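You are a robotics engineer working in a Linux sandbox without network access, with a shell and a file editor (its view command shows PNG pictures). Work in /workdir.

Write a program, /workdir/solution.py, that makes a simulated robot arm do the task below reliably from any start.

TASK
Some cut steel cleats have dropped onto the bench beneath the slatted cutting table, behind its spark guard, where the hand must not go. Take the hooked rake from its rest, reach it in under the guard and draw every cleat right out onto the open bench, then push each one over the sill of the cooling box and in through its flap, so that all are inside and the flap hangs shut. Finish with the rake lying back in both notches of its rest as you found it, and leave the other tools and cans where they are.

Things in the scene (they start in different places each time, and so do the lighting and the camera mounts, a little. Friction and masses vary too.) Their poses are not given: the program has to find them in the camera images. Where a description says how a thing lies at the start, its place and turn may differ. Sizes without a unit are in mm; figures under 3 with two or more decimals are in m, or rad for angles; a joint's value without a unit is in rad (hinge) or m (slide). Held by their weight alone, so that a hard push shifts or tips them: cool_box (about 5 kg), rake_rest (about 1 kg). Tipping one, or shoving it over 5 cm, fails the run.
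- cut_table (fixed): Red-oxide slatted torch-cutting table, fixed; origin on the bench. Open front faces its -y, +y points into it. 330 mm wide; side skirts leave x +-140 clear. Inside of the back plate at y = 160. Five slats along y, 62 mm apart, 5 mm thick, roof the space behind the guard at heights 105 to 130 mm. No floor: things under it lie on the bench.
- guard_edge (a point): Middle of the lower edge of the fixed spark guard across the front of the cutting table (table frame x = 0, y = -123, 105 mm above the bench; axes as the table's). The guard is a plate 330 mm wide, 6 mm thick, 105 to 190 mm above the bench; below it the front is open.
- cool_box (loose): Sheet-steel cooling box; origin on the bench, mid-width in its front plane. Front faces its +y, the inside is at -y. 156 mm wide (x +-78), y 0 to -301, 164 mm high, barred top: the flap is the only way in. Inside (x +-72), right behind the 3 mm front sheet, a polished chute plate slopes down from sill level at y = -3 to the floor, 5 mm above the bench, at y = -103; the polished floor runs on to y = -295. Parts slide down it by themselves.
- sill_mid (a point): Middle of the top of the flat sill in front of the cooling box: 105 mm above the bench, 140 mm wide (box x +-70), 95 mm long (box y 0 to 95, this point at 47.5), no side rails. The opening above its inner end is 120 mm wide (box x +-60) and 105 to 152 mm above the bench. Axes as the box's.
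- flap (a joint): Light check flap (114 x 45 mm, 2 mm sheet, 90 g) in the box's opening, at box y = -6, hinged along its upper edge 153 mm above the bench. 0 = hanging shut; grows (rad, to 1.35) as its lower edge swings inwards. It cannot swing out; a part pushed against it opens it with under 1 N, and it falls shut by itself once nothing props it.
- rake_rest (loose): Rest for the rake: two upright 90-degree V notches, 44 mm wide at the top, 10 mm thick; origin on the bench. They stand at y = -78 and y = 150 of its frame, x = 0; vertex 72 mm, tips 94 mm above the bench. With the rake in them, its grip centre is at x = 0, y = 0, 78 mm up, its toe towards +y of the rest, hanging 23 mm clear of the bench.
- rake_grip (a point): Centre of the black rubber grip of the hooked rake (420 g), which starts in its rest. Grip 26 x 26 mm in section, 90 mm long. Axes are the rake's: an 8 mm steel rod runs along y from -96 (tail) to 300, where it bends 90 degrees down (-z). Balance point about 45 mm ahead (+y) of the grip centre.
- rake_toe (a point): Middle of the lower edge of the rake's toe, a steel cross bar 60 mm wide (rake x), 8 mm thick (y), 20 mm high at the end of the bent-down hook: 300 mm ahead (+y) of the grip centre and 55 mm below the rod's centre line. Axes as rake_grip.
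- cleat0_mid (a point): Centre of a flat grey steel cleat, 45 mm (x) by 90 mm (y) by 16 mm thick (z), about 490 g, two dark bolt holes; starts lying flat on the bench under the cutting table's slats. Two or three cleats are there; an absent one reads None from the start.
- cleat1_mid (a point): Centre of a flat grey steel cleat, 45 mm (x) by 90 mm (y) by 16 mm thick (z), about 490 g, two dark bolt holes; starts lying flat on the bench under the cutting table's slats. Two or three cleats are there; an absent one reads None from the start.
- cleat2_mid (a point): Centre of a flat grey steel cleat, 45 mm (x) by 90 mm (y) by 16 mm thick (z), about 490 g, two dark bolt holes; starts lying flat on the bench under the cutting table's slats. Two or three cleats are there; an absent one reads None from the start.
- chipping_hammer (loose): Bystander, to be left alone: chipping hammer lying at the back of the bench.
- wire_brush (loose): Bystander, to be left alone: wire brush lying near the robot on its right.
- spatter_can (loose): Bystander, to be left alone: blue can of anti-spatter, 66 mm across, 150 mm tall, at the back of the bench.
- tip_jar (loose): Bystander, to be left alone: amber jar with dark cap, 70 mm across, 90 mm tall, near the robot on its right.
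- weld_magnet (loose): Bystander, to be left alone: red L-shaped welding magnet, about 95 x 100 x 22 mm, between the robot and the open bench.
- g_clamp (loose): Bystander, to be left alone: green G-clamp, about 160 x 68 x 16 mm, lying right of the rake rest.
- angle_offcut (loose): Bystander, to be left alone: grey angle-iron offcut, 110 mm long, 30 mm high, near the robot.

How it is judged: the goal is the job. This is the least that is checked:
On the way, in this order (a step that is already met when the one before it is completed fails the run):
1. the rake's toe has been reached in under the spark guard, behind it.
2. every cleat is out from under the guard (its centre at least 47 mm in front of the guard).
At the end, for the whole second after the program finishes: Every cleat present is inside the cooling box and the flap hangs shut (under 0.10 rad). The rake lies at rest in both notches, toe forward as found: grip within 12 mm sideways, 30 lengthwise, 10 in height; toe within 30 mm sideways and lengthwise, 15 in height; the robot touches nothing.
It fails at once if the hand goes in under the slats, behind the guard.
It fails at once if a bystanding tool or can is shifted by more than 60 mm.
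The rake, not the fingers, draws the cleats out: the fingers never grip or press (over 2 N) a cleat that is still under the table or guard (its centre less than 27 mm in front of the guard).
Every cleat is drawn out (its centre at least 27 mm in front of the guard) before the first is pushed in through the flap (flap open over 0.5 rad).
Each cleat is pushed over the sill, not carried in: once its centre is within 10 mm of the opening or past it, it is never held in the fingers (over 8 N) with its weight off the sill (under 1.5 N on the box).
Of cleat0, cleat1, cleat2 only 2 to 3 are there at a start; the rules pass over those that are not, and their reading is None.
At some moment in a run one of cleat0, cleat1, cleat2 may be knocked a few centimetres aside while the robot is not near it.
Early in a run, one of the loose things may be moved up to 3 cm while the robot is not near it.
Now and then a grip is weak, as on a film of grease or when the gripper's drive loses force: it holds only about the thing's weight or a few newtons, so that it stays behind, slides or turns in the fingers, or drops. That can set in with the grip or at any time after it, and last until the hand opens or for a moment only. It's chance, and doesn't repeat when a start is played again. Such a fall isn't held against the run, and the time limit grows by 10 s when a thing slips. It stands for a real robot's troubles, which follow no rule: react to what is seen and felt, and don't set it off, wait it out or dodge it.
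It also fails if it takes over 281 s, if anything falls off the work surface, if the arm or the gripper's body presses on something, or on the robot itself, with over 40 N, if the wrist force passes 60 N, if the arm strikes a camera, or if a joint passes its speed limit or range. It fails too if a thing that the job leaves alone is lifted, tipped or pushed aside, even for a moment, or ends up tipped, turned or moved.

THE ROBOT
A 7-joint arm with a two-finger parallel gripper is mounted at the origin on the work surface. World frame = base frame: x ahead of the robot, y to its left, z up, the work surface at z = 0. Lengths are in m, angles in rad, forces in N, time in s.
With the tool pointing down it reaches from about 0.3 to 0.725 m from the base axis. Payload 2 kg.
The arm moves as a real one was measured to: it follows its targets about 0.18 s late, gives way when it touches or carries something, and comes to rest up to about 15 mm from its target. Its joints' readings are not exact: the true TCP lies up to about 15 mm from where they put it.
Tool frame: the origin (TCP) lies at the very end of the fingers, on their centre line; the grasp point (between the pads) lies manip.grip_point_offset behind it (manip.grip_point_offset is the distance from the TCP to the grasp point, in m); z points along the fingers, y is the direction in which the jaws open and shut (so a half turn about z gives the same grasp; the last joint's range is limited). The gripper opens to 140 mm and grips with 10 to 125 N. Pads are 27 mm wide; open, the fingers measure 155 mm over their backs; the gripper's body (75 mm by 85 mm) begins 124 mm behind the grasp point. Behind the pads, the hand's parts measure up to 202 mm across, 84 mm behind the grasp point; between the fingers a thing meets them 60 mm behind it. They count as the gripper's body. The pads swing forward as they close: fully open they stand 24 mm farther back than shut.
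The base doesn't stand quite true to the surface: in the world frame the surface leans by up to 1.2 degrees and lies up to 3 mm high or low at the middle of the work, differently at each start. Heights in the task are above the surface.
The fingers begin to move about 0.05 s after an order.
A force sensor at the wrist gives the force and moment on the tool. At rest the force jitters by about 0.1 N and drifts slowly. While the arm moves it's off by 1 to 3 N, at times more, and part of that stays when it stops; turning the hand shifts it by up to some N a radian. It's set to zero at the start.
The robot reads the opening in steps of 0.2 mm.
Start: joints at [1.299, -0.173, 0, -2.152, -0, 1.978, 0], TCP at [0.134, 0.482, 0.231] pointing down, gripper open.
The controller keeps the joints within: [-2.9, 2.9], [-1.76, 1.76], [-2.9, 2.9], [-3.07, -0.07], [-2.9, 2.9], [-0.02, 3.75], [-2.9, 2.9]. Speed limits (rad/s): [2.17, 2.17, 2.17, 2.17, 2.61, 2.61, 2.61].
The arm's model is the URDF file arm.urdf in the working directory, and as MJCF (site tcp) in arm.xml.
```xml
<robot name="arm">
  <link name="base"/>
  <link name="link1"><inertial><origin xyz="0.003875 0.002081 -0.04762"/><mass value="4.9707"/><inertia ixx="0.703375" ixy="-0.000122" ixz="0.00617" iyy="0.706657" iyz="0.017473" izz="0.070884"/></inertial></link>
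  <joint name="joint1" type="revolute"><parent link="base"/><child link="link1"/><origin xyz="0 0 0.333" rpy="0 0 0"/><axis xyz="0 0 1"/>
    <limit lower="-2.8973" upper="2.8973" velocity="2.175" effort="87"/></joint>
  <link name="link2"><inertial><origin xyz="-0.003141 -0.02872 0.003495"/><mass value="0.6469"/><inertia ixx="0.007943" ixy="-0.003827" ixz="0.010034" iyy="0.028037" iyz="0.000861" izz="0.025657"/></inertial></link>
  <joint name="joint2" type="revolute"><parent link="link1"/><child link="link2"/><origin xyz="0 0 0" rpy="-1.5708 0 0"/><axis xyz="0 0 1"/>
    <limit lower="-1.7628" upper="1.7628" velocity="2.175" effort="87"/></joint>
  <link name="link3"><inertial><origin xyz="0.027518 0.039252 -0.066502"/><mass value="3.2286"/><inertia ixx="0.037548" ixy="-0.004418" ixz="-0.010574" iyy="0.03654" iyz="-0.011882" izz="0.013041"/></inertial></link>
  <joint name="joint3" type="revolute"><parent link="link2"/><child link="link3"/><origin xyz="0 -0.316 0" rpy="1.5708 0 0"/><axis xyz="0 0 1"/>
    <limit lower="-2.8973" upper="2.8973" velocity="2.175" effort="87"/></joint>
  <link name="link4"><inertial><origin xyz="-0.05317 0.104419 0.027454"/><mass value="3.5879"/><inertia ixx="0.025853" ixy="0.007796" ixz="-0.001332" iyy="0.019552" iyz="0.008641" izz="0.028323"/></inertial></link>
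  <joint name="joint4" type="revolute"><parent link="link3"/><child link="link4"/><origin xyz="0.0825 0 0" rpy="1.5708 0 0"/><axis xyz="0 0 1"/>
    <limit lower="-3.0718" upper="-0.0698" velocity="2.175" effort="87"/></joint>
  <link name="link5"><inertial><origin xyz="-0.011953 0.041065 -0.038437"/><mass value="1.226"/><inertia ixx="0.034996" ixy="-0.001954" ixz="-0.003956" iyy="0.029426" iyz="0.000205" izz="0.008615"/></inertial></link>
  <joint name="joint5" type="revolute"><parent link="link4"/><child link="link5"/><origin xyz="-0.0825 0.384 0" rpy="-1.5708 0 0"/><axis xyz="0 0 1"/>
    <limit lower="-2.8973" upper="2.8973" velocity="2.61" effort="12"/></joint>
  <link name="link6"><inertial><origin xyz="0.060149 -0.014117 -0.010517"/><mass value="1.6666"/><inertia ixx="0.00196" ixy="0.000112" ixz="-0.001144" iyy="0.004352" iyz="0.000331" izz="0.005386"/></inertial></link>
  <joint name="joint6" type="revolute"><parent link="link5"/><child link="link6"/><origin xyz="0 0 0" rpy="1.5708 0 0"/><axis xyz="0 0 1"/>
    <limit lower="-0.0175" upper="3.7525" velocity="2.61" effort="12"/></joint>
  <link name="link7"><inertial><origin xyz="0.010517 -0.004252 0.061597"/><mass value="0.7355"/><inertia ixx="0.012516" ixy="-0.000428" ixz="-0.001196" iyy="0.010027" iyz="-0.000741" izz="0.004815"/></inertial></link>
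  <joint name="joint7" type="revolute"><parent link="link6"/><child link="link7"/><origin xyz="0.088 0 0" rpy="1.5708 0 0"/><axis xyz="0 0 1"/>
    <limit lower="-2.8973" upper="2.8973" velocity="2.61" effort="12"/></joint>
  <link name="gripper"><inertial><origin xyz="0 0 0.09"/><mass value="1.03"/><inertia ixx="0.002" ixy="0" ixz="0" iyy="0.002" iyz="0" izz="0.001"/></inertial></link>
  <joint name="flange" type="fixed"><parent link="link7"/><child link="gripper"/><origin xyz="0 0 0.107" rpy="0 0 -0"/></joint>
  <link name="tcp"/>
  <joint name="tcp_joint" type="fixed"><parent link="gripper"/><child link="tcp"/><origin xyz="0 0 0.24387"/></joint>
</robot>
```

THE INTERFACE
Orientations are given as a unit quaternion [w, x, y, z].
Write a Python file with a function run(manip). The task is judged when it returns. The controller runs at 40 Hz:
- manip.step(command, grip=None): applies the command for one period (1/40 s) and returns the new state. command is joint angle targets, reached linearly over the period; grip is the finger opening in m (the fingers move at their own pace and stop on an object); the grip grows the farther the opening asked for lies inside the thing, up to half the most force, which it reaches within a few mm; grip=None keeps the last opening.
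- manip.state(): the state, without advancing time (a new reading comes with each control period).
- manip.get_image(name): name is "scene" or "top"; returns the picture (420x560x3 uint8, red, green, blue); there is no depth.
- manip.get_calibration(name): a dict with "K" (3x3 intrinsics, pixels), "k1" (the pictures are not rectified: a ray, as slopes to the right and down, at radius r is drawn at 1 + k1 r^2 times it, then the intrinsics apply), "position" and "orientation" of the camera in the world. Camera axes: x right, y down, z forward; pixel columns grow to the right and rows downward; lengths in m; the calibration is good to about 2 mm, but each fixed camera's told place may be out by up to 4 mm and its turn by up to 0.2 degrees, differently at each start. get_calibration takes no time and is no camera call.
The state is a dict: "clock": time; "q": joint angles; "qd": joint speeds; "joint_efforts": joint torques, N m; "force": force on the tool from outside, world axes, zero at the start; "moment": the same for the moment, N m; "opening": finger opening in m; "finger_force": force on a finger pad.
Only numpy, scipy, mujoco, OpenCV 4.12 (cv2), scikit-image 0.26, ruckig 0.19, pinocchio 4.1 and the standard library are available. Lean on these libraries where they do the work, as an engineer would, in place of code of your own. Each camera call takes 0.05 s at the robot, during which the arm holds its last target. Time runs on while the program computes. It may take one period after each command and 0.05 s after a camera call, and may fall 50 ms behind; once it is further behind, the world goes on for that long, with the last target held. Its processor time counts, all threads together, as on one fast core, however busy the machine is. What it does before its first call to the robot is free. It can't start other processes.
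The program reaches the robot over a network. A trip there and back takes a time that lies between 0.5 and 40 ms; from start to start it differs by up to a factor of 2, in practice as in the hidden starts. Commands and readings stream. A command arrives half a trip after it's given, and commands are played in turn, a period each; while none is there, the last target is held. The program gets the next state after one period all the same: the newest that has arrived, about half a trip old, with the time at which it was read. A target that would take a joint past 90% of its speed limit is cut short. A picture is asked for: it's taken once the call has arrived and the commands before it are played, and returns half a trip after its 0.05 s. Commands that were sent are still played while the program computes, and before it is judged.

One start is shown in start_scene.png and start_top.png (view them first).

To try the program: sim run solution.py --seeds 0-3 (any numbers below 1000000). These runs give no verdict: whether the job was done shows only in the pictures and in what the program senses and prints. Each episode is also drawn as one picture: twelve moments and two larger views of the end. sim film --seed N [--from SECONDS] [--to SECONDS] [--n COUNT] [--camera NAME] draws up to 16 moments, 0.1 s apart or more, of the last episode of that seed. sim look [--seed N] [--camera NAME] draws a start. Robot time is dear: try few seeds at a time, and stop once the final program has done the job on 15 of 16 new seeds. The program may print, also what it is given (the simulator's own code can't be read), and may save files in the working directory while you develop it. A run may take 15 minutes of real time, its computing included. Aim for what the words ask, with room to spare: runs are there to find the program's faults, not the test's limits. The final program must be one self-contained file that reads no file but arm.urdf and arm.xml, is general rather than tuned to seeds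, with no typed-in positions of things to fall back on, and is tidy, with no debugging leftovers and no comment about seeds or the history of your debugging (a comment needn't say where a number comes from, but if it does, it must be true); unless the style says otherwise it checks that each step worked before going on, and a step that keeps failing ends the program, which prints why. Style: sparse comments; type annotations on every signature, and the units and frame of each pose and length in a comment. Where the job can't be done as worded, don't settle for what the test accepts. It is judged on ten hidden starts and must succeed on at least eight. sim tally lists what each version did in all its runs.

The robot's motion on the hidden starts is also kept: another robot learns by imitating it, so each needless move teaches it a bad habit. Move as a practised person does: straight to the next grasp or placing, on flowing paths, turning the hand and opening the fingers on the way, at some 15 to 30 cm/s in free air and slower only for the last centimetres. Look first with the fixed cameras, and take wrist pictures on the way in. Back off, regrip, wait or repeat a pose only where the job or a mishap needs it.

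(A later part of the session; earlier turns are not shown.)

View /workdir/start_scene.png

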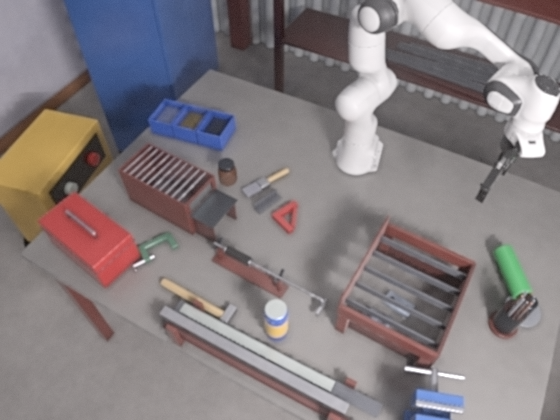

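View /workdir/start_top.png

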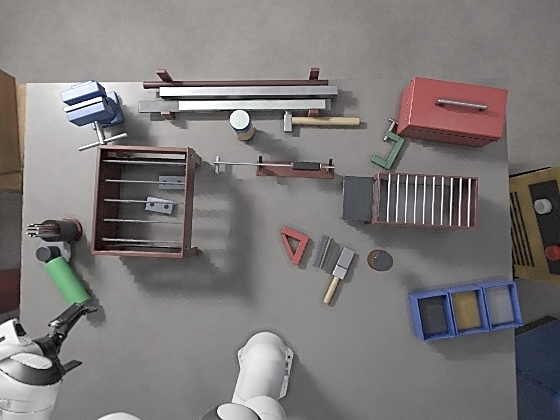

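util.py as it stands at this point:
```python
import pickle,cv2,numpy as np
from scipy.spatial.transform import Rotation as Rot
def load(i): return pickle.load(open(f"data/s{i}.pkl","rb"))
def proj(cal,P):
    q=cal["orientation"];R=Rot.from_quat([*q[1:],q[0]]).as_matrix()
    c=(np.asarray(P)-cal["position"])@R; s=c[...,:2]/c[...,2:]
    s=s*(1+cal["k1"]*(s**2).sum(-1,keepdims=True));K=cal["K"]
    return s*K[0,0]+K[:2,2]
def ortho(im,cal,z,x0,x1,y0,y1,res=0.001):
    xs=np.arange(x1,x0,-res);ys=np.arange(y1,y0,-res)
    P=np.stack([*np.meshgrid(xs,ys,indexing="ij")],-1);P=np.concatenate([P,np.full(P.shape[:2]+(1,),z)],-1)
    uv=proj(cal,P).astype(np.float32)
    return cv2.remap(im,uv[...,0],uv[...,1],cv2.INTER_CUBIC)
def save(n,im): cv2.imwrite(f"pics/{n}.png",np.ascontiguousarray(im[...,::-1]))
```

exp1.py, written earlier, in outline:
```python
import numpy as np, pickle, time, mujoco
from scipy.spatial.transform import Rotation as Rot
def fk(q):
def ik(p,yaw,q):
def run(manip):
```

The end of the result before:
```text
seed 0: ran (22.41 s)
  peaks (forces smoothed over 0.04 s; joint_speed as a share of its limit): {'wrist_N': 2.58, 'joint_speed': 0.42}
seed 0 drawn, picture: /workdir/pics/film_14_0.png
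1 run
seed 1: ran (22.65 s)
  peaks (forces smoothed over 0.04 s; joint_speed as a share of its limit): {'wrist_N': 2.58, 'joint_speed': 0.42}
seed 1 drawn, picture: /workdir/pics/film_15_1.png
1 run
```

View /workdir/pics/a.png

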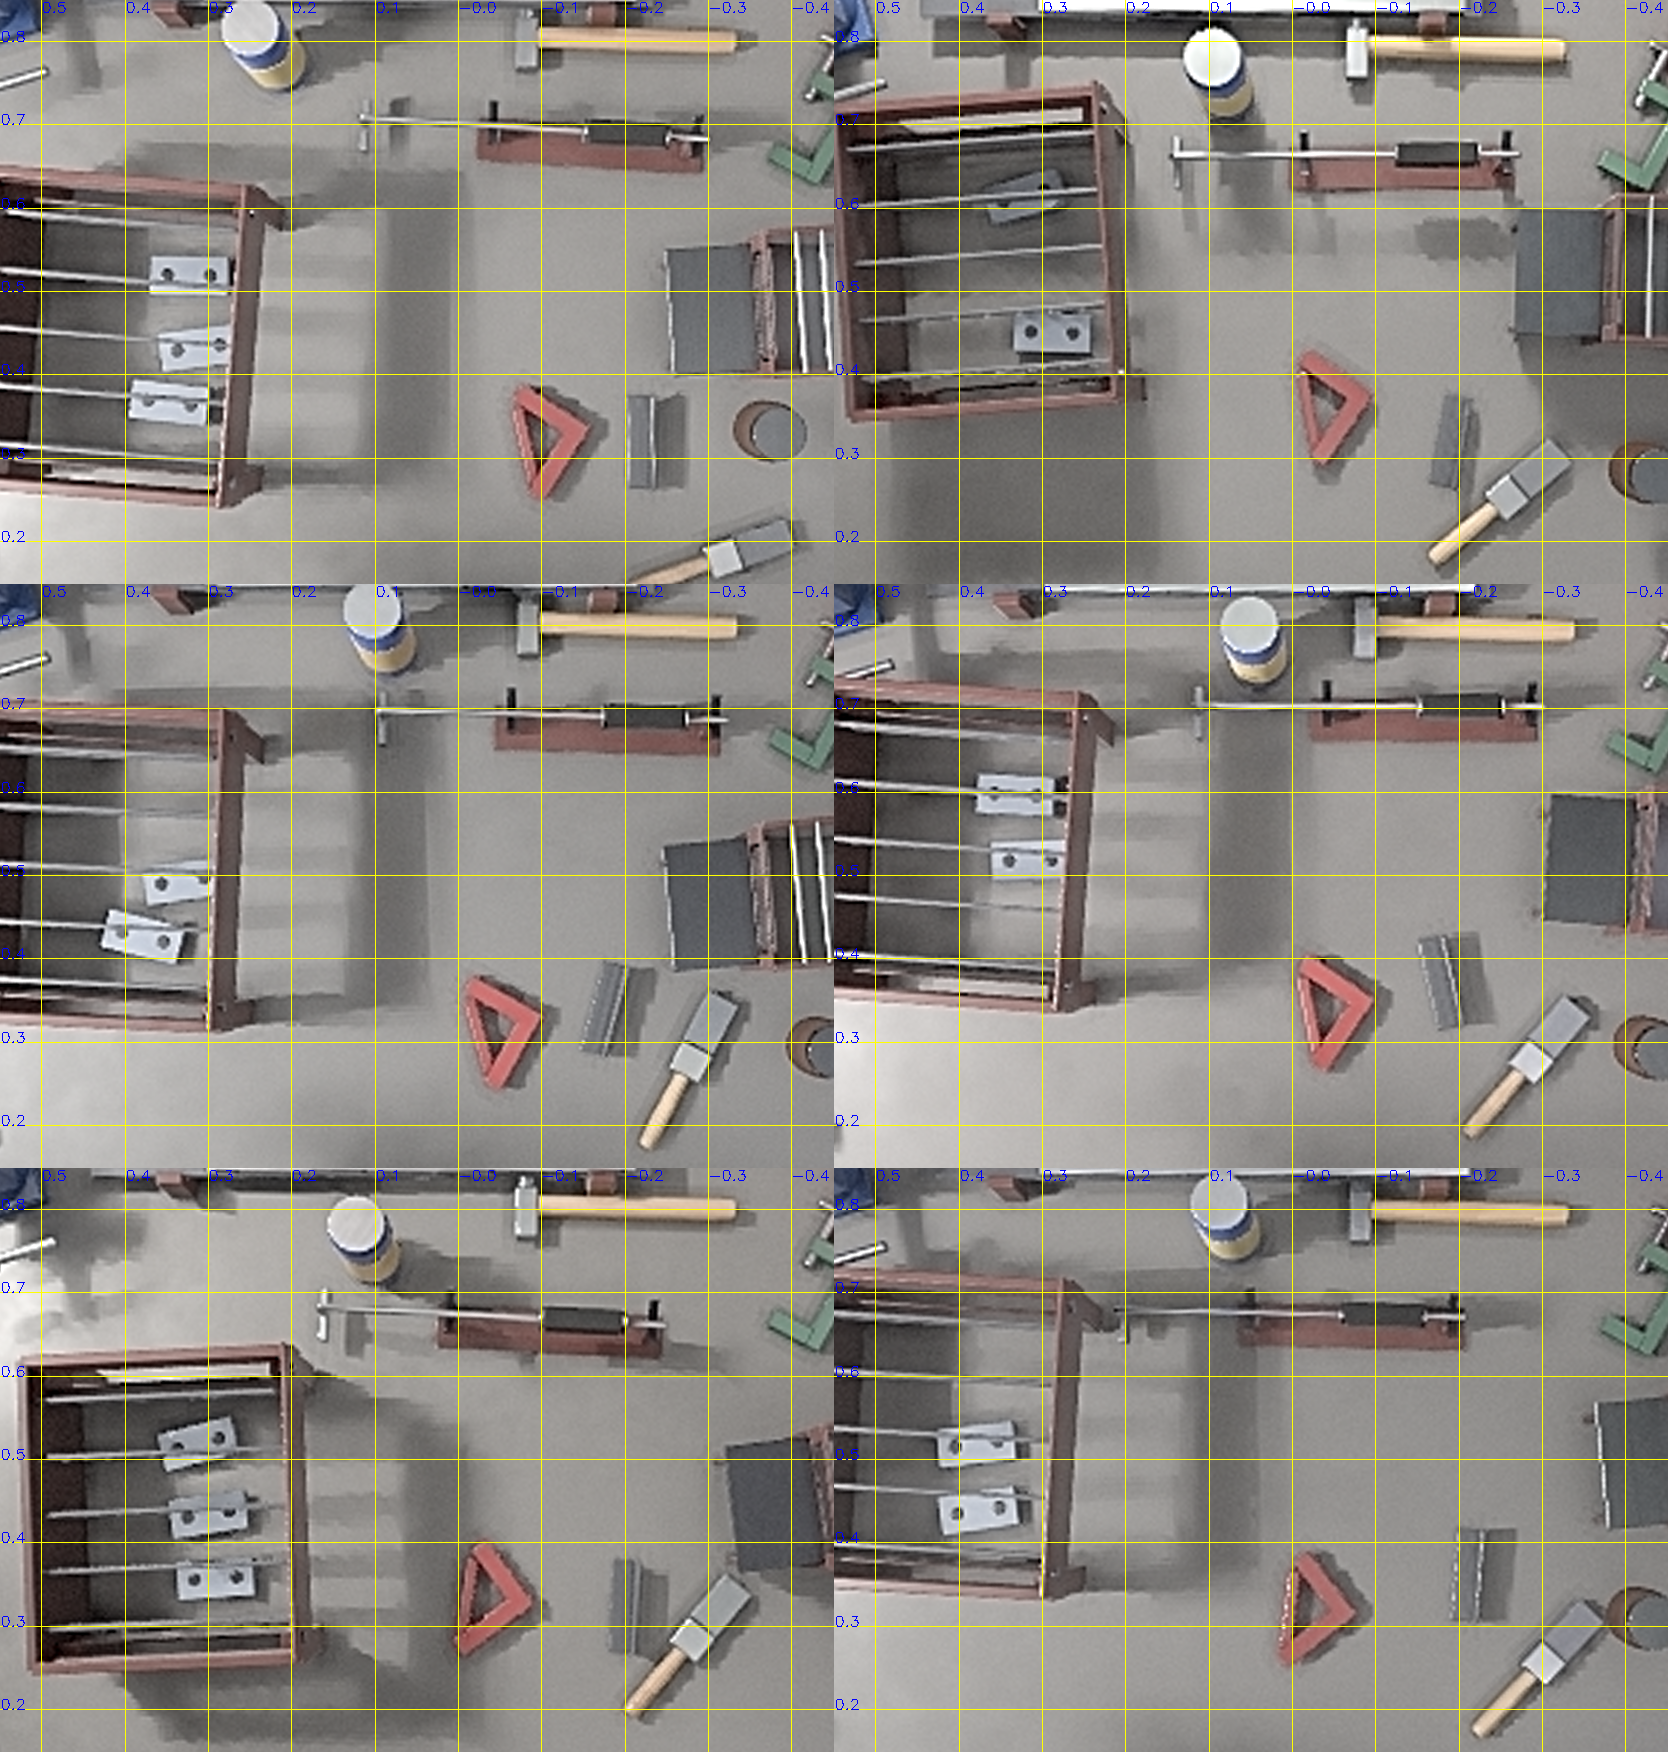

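```bash
cd /workdir; python -c "import matplotlib; print(matplotlib.__version__)"; cat > an1.py <<'E'
from util import *
from exp1 import fk
np.set_printoptions(precision=4,suppress=True,linewidth=200)
for k in (0,1):
    e=pickle.load(open(f"data/e{k}.pkl","rb"))
    L=e["log"]
    for i in range(0,len(L),6 if k==0 else 12):
        q,g,s=L[i]; 
        if k==0 and i<420: print("%.2f"%s["clock"],fk(q)[0],((fk(s["q"])[0]-fk(q)[0])*1000).round(1),((s["q"]-q)*1000).round(1),s["force"].round(2),s["moment"].round(2),round(s["opening"],4))
    for s in e["shots"]: print(s["s0"]["clock"],s["s1"]["clock"],s["s"]["clock"],fk(s["s"]["q"])[0],s["s"]["force"],s["s"]["moment"])
    rows=[]
    for n in("scene","top"):
        t=[]
        for s in e["shots"]:
            p,R,_=fk(s["s"]["q"]);uv=proj(e["cal"][n],p-R[:,2]*0.06)
            M=np.array([[4,0,180-4*uv[0]],[0,4,180-4*uv[1]]]);im=cv2.warpAffine(s[n],M,(360,360),flags=cv2.INTER_CUBIC)
            for sg in(-1,1):
                w=proj(e["cal"][n],p+sg*R[:,1]*s["s"]["opening"]/2);w=M@np.r_[w,1];cv2.circle(im,tuple(w.round().astype(int)),2,(0,255,0),-1)
            t.append(im)
        rows+= [np.hstack(t[:5]),np.hstack(t[5:])]
    save("ab"[k],np.vstack(rows))
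E
python an1.py
```

View /workdir/pics/a.png

View /workdir/pics/film_15_1.png

```text
0.17 [0.1344 0.4821 0.2321] [-0. -0. -0.] [ 0.  -1.8 -0.  -2.3  0.   2.3  0. ] [-0.01  0.13 -0.01] [ 0.    0.01 -0.01] 0.14
0.33 [0.137  0.4804 0.2325] [-2.7  1.7 -0.4] [ 6.   1.2  0.  -0.3  0.   3.3  8.6] [-0.06  0.1  -0.01] [-0.01 -0.01 -0.  ] 0.14
0.47 [0.149  0.4727 0.2345] [-13.8   9.1  -2.5] [31.8 14.1 -0.   8.2 -0.   7.6 47.5] [-0.42 -0.06 -0.37] [ 0.01  0.08 -0.01] 0.14
0.62 [0.1735 0.4571 0.2386] [-30.5  22.5  -6.4] [ 73.1  36.5   0.   21.3  -0.   17.2 117.2] [-1.83  0.74 -0.66] [ 0.05  0.16 -0.  ] 0.14
0.78 [0.2095 0.4341 0.2447] [-45.3  37.   -9.9] [115.2  54.4  -1.   30.5   0.   26.2 181. ] [-2.56  1.09  0.37] [ 0.11  0.15 -0.  ] 0.14
0.93 [0.2537 0.406  0.2521] [-54.2  46.7 -10.8] [148.   52.2  -4.9  25.2   0.   28.8 227.9] [-1.32  0.45 -1.29] [0.09 0.11 0.  ] 0.14
1.07 [0.3007 0.3761 0.26  ] [-56.4  49.1 -10.8] [162.6  27.9 -10.2  -0.2  -0.   31.7 249. ] [-0.74  2.05  0.46] [ 0.06  0.04 -0.  ] 0.14
1.23 [0.3448 0.3479 0.2674] [-53.8  43.6 -12.3] [155.1  -8.8 -14.3 -42.    0.   40.1 240.3] [ 0.08  0.38 -0.08] [-0.05 -0.01 -0.  ] 0.14
1.38 [0.3809 0.3249 0.2734] [-46.7  32.9 -12.2] [128.2 -41.3 -16.  -76.8   0.   46.6 205.4] [-0.1   1.38 -1.45] [-0.09 -0.06  0.  ] 0.14
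1.52 [0.4053 0.3094 0.2775] [-35.6  19.9  -7.5] [ 90.9 -62.2 -16.2 -88.7  -0.   44.8 153.9] [-0.88  0.08  0.63] [-0.13 -0.07  0.01] 0.14
1.68 [0.4173 0.3017 0.2796] [-21.1   8.3  -3.2] [ 53.4 -58.  -16.1 -75.    0.   38.3  98.3] [-0.42 -1.12  0.43] [-0.15 -0.05  0.01] 0.14
1.82 [0.42 0.3  0.28] [-7.9  0.3 -1.8] [ 25.  -39.1 -16.1 -51.2   0.   31.5  53. ] [-0.2  -0.34  0.37] [-0.13 -0.07 -0.  ] 0.14
1.98 [0.42 0.3  0.28] [-2.  -1.8 -2.1] [ 15.  -24.8 -16.2 -35.9   0.   27.3  32.8] [-0.59 -0.32  0.05] [-0.08 -0.02  0.  ] 0.14
2.12 [0.42 0.3  0.28] [-1.7 -0.7 -2.2] [ 14.9 -20.1 -14.6 -30.9   0.   25.3  29.2] [-1.32  0.24 -0.13] [-0.04  0.03 -0.01] 0.14
2.27 [0.42 0.3  0.28] [-2.1  0.  -1.8] [ 14.9 -19.9 -12.8 -29.6  -0.   24.   29.1] [-1.2   0.5   0.07] [-0.05  0.06  0.  ] 0.14
2.42 [0.42 0.3  0.28] [-2.2  0.1 -1.6] [ 14.9 -19.9 -12.6 -29.    0.   23.5  28.9] [-1.27  0.25 -0.09] [-0.05  0.04  0.01] 0.14
2.58 [0.42 0.3  0.28] [-2.2  0.1 -1.6] [ 14.9 -19.9 -12.6 -29.    0.   23.5  28.7] [-1.11  0.1  -0.07] [-0.06  0.03  0.01] 0.14
2.73 [0.42 0.3  0.28] [-2.2  0.1 -1.6] [ 14.9 -19.9 -12.6 -29.    0.   23.5  28.7] [-1.23  0.17 -0.32] [-0.06  0.03 -0.  ] 0.14
3.03 [0.42 0.3  0.28] [-2.2  0.1 -1.6] [ 14.9 -19.9 -12.6 -29.    0.   23.4  28.7] [-1.12  0.01 -0.28] [-0.06  0.03  0.02] 0.14
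3.18 [0.4209 0.2984 0.2798] [-3.   1.7 -1.4] [ 18.3 -19.4 -12.6 -27.8  -0.   22.8  32.1] [-1.14  0.1  -0.2 ] [-0.05  0.03  0.01] 0.14
3.33 [0.425  0.291  0.2786] [-6.8  8.6 -0.2] [ 33.6 -16.8 -12.7 -22.2   0.   19.7  46.9] [-1.27  0.38 -0.15] [-0.01  0.06 -0.  ] 0.14
3.48 [0.4339 0.2748 0.2762] [-12.6  20.4   2.2] [ 58.8 -12.9 -12.6 -11.7  -0.   13.2  72.1] [-1.57  1.31 -0.07] [0.03 0.09 0.  ] 0.14
3.63 [0.4481 0.2489 0.2723] [-18.5  34.    5.8] [ 87.6 -10.3 -12.7   0.4   0.    3.1 101.9] [-2.27  0.82 -1.02] [0.06 0.09 0.01] 0.14
3.78 [0.4674 0.2139 0.2671] [-24.   46.6   9.6] [114.3 -13.3 -12.7   7.5   0.   -9.8 130.6] [-1.36  0.53  0.98] [ 0.06  0.08 -0.  ] 0.14
3.93 [0.4907 0.1715 0.2607] [-29.9  55.9  12.4] [134.6 -26.3 -12.7   2.1  -0.  -24.2 153.3] [-1.91  1.49 -0.8 ] [ 0.04  0.05 -0.  ] 0.14
4.08 [0.5166 0.1244 0.2537] [-35.5  61.5  13.6] [144.8 -51.2 -12.6 -22.2   0.  -30.  165.8] [-0.74 -0.6   0.64] [0.02 0.02 0.  ] 0.14
4.23 [0.5434 0.0756 0.2463] [-40.2  63.3  11.8] [143.6 -85.1 -12.9 -67.3  -0.  -18.3 166.1] [-1.27 -0.75  0.64] [-0.03  0.03 -0.  ] 0.14
4.38 [0.5693 0.0285 0.2393] [-43.3  61.3   9.8] [ 132.1 -115.8  -13.2 -113.1    0.    -2.1  155.1] [-2.89  1.18 -0.26] [-0.07  0.04  0.01] 0.14
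4.53 [ 0.5926 -0.0139  0.2329] [-42.8  56.1   9.1] [ 113.3 -133.1  -13.3 -142.8    0.    12.   136.3] [-0.32  1.14 -0.8 ] [-0.09  0.02  0.  ] 0.14
4.68 [ 0.6119 -0.0489  0.2277] [-39.3  47.6   7.9] [  90.8 -134.3  -13.3 -154.7    0.    22.9  113.1] [-1.49 -2.36  0.79] [-0.12  0.01 -0.  ] 0.14
4.83 [ 0.6261 -0.0748  0.2238] [-32.3  36.3   5.6] [  67.5 -120.4  -13.3 -148.8    0.    33.5   88.8] [-0.66 -0.65 -0.52] [-0.14  0.02  0.01] 0.14
4.98 [ 0.635  -0.091   0.2214] [-22.9  23.6   2.6] [  46.1  -95.1  -13.2 -127.2    0.    42.2   66. ] [ 0.35 -0.68  0.59] [-0.16 -0.    0.  ] 0.14
5.13 [ 0.6391 -0.0984  0.2202] [-14.2  11.9  -0.2] [ 28.6 -65.  -13.2 -94.9  -0.   42.1  46.9] [-1.72 -0.91 -1.15] [-0.15  0.02  0.01] 0.14
5.28 [ 0.64 -0.1   0.22] [-7.9  3.7 -1.8] [ 17.2 -39.4 -13.3 -63.1   0.   34.6  33.8] [-0.43 -0.7  -0.33] [-0.14  0.01  0.  ] 0.14
5.43 [ 0.64 -0.1   0.22] [-4.7  1.2 -1.7] [ 14.2 -27.  -13.3 -45.1   0.   28.3  29.1] [-0.96 -0.04 -0.13] [-0.09  0.04  0.01] 0.14
5.58 [ 0.64 -0.1   0.22] [-3.8  1.8 -0.7] [ 14.2 -24.7 -12.2 -39.2   0.   24.7  28.8] [-1.15  0.14  0.15] [-0.06  0.04 -0.  ] 0.14
5.73 [ 0.64 -0.1   0.22] [-3.6  2.1  0. ] [ 14.2 -24.7 -11.6 -37.5   0.   23.1  28.8] [-0.92  0.02  0.47] [-0.06  0.05  0.  ] 0.14
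5.88 [ 0.64 -0.1   0.22] [-3.6  2.1  0.1] [ 14.2 -24.7 -11.6 -37.2  -0.   22.8  28.8] [-1.04  0.04  0.08] [-0.05  0.04  0.  ] 0.14
6.03 [ 0.64 -0.1   0.22] [-3.6  2.2  0.1] [ 14.2 -24.7 -11.6 -37.2  -0.   22.8  28.8] [-0.98  0.13  0.  ] [-0.05  0.06  0.01] 0.14
6.18 [ 0.64 -0.1   0.22] [-3.6  2.2  0.1] [ 14.2 -24.7 -11.6 -37.2  -0.   22.7  28.8] [-1.13  0.09  0.07] [-0.07  0.05  0.01] 0.14
6.49 [ 0.64 -0.1   0.22] [-3.6  2.2  0.1] [ 14.2 -24.7 -11.6 -37.2  -0.   22.7  28.7] [-0.96  0.17 -0.13] [-0.06  0.06  0.  ] 0.14
6.64 [ 0.64   -0.1     0.2149] [-3.6  2.2  5.3] [ 14.2 -26.6 -11.6 -26.8  -0.   10.4  28.8] [-0.88  0.02 -0.08] [-0.06  0.04 -0.  ] 0.1177
6.79 [ 0.64  -0.1    0.197] [-3.9  2.2 21.4] [ 14.2 -32.2 -11.6   7.2  -0.  -31.8  28.8] [-1.2  -0.04  0.42] [-0.05  0.05 -0.  ] 0.0803
6.94 [ 0.64  -0.1    0.173] [-3.7  2.2 36.3] [ 14.2 -33.  -11.6  46.4   0.  -80.2  28.8] [-1.21  0.27  1.75] [-0.05  0.07  0.01] 0.0701
7.09 [ 0.64   -0.1     0.1551] [-1.   1.7 33.1] [ 14.2 -23.3 -11.6  53.1   0.  -80.3  28.8] [-1.46  0.5   1.19] [-0.05  0.03 -0.  ] 0.0701
7.24 [ 0.64 -0.1   0.15] [-0.1  1.5 14.1] [ 14.2  -3.4 -11.6  33.9   0.  -45.9  28.8] [-0.76  0.55 -1.44] [-0.07  0.   -0.01] 0.0701
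7.39 [ 0.64 -0.1   0.15] [-0.1  1.4  1.2] [ 14.2   9.7 -11.6  20.3   0.  -22.2  28.8] [-1.12  0.29 -0.22] [-0.08 -0.01 -0.01] 0.0701
7.54 [ 0.64 -0.1   0.15] [0.2 1.4 0.2] [ 14.2  10.5 -11.6  18.4   0.  -18.3  28.8] [-0.7   0.55  0.01] [-0.05 -0.02  0.  ] 0.0701
7.69 [ 0.64 -0.1   0.15] [0.5 1.4 0.3] [ 14.2  10.5 -11.6  18.4  -0.  -17.5  28.8] [-0.71  0.4   0.1 ] [-0.05  0.02 -0.  ] 0.0701
7.84 [ 0.64 -0.1   0.15] [0.5 1.3 0.3] [ 14.2  10.5 -11.6  18.4   0.  -17.4  28.8] [-0.82  0.2   0.17] [-0.06  0.01 -0.  ] 0.0701
7.99 [ 0.64 -0.1   0.15] [0.5 1.3 0.3] [ 14.2  10.5 -11.6  18.4  -0.  -17.3  28.8] [-0.88  0.1   0.03] [-0.06  0.    0.  ] 0.0701
8.14 [ 0.64 -0.1   0.15] [0.6 1.3 0.3] [ 14.2  10.5 -11.6  18.4   0.  -17.3  28.8] [-0.87  0.25  0.26] [-0.05  0.01 -0.01] 0.0701
8.45 [ 0.64 -0.1   0.15] [0.6 1.3 0.3] [ 14.2  10.6 -11.6  18.5  -0.  -17.4  28.8] [-0.82  0.35  0.29] [-0.06  0.01 -0.01] 0.0701
8.60 [ 0.6347 -0.0943  0.15  ] [ 5.9 -4.3  0.3] [  6.7  29.4 -11.6  46.1   0.  -26.2  21.3] [-0.91  0.16  0.18] [-0.06  0.01 -0.01] 0.0701
8.75 [ 0.6139 -0.072   0.15  ] [ 25.9 -24.6  -0.1] [-24.   98.   -8.7 144.1  -0.  -55.9  -9.4] [ 0.18 -0.53  0.38] [-0.16 -0.09 -0.01] 0.0701
8.90 [ 0.5796 -0.0353  0.15  ] [ 50.9 -48.7  -1.9] [-69.7 177.3  -1.9 246.    0.  -81.1 -65. ] [ 0.   -2.48 -0.26] [-0.3  -0.13  0.02] 0.0701
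9.05 [0.5421 0.0049 0.15  ] [ 65.5 -57.3  -2.3] [ -97.8  213.6    2.6  282.     0.   -85.3 -104.4] [-1.31 -2.39  0.52] [-0.23 -0.12  0.01] 0.0701
9.20 [0.5136 0.0354 0.15  ] [ 60.4 -42.8   0.1] [ -90.   188.4    8.   241.9    0.   -73.9 -100.7] [-0.68 -0.73 -0.64] [-0.03 -0.04 -0.  ] 0.0701
9.35 [0.5011 0.0488 0.15  ] [ 37.5 -16.8   2.7] [-50.1 119.7  12.1 156.2   0.  -57.4 -62. ] [-1.6   1.6   0.09] [0.15 0.09 0.01] 0.0701
9.50 [0.5  0.05 0.15] [13.9  1.2  3.7] [-12.8  52.5  12.5  76.    0.  -41.6 -23.9] [-3.09  1.65  0.45] [ 0.14  0.15 -0.  ] 0.0701
9.65 [0.5  0.05 0.15] [4.6 2.8 3.1] [ -7.1  23.7  11.9  39.5   0.  -30.5 -14.4] [-1.51 -0.35  0.41] [-0.03  0.07 -0.  ] 0.0701
9.80 [0.5  0.05 0.15] [3.2 1.  1.4] [ -7.1  20.1   8.7  30.4   0.  -24.  -14.3] [-1.35  0.11  0.01] [-0.07  0.02  0.  ] 0.0701
9.95 [0.5  0.05 0.15] [3.  0.5 0.8] [ -7.1  20.1   7.7  28.5   0.  -21.7 -14.4] [-1.21  0.09  0.3 ] [-0.04  0.01  0.  ] 0.0701
10.10 [0.5  0.05 0.15] [3.1 0.5 0.8] [ -7.1  20.1   7.7  28.4   0.  -21.3 -14.4] [-1.26 -0.04  0.35] [-0.04  0.01  0.01] 0.0701
10.25 [0.5  0.05 0.15] [3.1 0.5 0.8] [ -7.1  20.1   7.7  28.4  -0.  -21.3 -14.4] [-1.35  0.07  0.43] [-0.05 -0.01  0.01] 0.0701
10.40 [0.5  0.05 0.15] [3.2 0.5 0.8] [ -7.1  20.1   7.7  28.4   0.  -21.3 -14.3] [-1.23  0.12  0.3 ] [-0.05  0.01 -0.01] 0.0701
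10.71 [0.5    0.05   0.1482] [3.1 0.5 2.5] [ -7.1  17.9   7.7  30.8   0.  -25.9 -14.3] [-1.2   0.08  0.13] [-0.05 -0.   -0.01] 0.0701
10.86 [0.5    0.05   0.1302] [ 3.2  0.5 20. ] [ -7.1  -6.    7.7  51.8  -0.  -69.7 -14.4] [-1.13 -0.04  0.78] [-0.03 -0.01 -0.  ] 0.0701
11.01 [0.5   0.05  0.095] [ 2.5  0.5 47.4] [  -7.1  -57.8    7.7   68.4    0.  -132.1  -14.4] [-1.21 -0.14  1.83] [-0.04  0.04 -0.  ] 0.0701
11.16 [0.5    0.05   0.0598] [ 1.3  0.4 57.3] [  -7.1  -93.9    7.7   55.2    0.  -149.8  -14.4] [-2.29  0.9   0.87] [-0.03  0.04 -0.  ] 0.0701
0.0 0.0667 0.15 [0.1343 0.4821 0.2321] [ 0.0037  0.0654 -0.0547] [ 0.002  -0.0007  0.0126]
2.85 2.925 3.0083 [0.4178 0.3001 0.2784] [-1.1003  0.1686  0.0963] [-0.0477  0.0386  0.0015]
6.3083 6.3917 6.4667 [ 0.6364 -0.0978  0.2201] [-1.1462  0.1507  0.1142] [-0.0648  0.048   0.003 ]
8.2667 8.35 8.425 [ 0.6406 -0.0987  0.1503] [-0.8051  0.1873  0.0387] [-0.0673  0.0004  0.0039]
10.45 10.5333 10.6083 [0.5031 0.0505 0.1508] [-1.2444  0.0291  0.1561] [-0.045   0.0018 -0.011 ]
12.4083 12.4833 12.5667 [0.4994 0.0505 0.0385] [-1.0603  0.1735 -0.0497] [-0.0434 -0.0038 -0.0004]
14.3667 14.4417 14.525 [ 0.5008 -0.0995  0.0771] [-1.1971  0.1849  0.301 ] [-0.0442  0.0423  0.0012]
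16.325 16.4083 16.4833 [ 0.5005 -0.0993  0.2015] [-0.7936  0.0641 -0.0516] [-0.0554  0.0591  0.0096]
18.3833 18.4667 18.5417 [ 0.4977 -0.2772  0.1993] [-1.0042  0.1385  0.0928] [-0.0821  0.0863  0.0026]
20.9417 21.025 21.1 [ 0.5036 -0.001   0.2007] [-1.2685  0.1648  0.2747] [-0.0555 -0.0005  0.0036]
0.0 0.075 0.1583 [0.1343 0.4821 0.2321] [ 0.0096  0.1363 -0.0473] [-0.0156  0.0016 -0.0102]
2.8583 2.9583 3.0417 [0.4178 0.3001 0.2784] [ 0.354   0.5261 -0.352 ] [-0.046  -0.0085 -0.0043]
6.3417 6.4333 6.525 [ 0.6364 -0.0978  0.2201] [ 0.4174  0.2494 -0.0945] [-0.0551  0.017  -0.0072]
8.325 8.4167 8.5083 [ 0.6406 -0.0986  0.1503] [0.5972 0.3342 0.1809] [-0.0689 -0.0103 -0.0074]
10.5333 10.625 10.7167 [0.5031 0.0505 0.1508] [ 0.5605  0.5303 -0.1389] [-0.0445 -0.047  -0.0042]
12.5167 12.6167 12.7 [0.4994 0.0505 0.0385] [0.6054 0.4327 0.0705] [-0.0436 -0.0441 -0.0163]
14.5 14.6 14.6833 [ 0.5008 -0.0995  0.0771] [ 0.4178  0.46   -0.0755] [-0.0659  0.0121  0.0008]
16.4833 16.575 16.6667 [ 0.5005 -0.0993  0.2015] [ 0.3432  0.4527 -0.2519] [-0.061   0.0233  0.0063]
18.5667 18.6583 18.75 [ 0.4977 -0.2772  0.1993] [0.465  0.2418 0.0674] [-0.0628  0.0367 -0.0046]
21.15 21.2417 21.3333 [ 0.5036 -0.001   0.2007] [0.6864 0.431  0.113 ] [-0.0536 -0.0601 -0.0113]
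Traceback (most recent call last):
  File "<string>", line 1, in <module>
    import matplotlib; print(matplotlib.__version__)
    ^^^^^^^^^^^^^^^^^
ModuleNotFoundError: No module named 'matplotlib'
```

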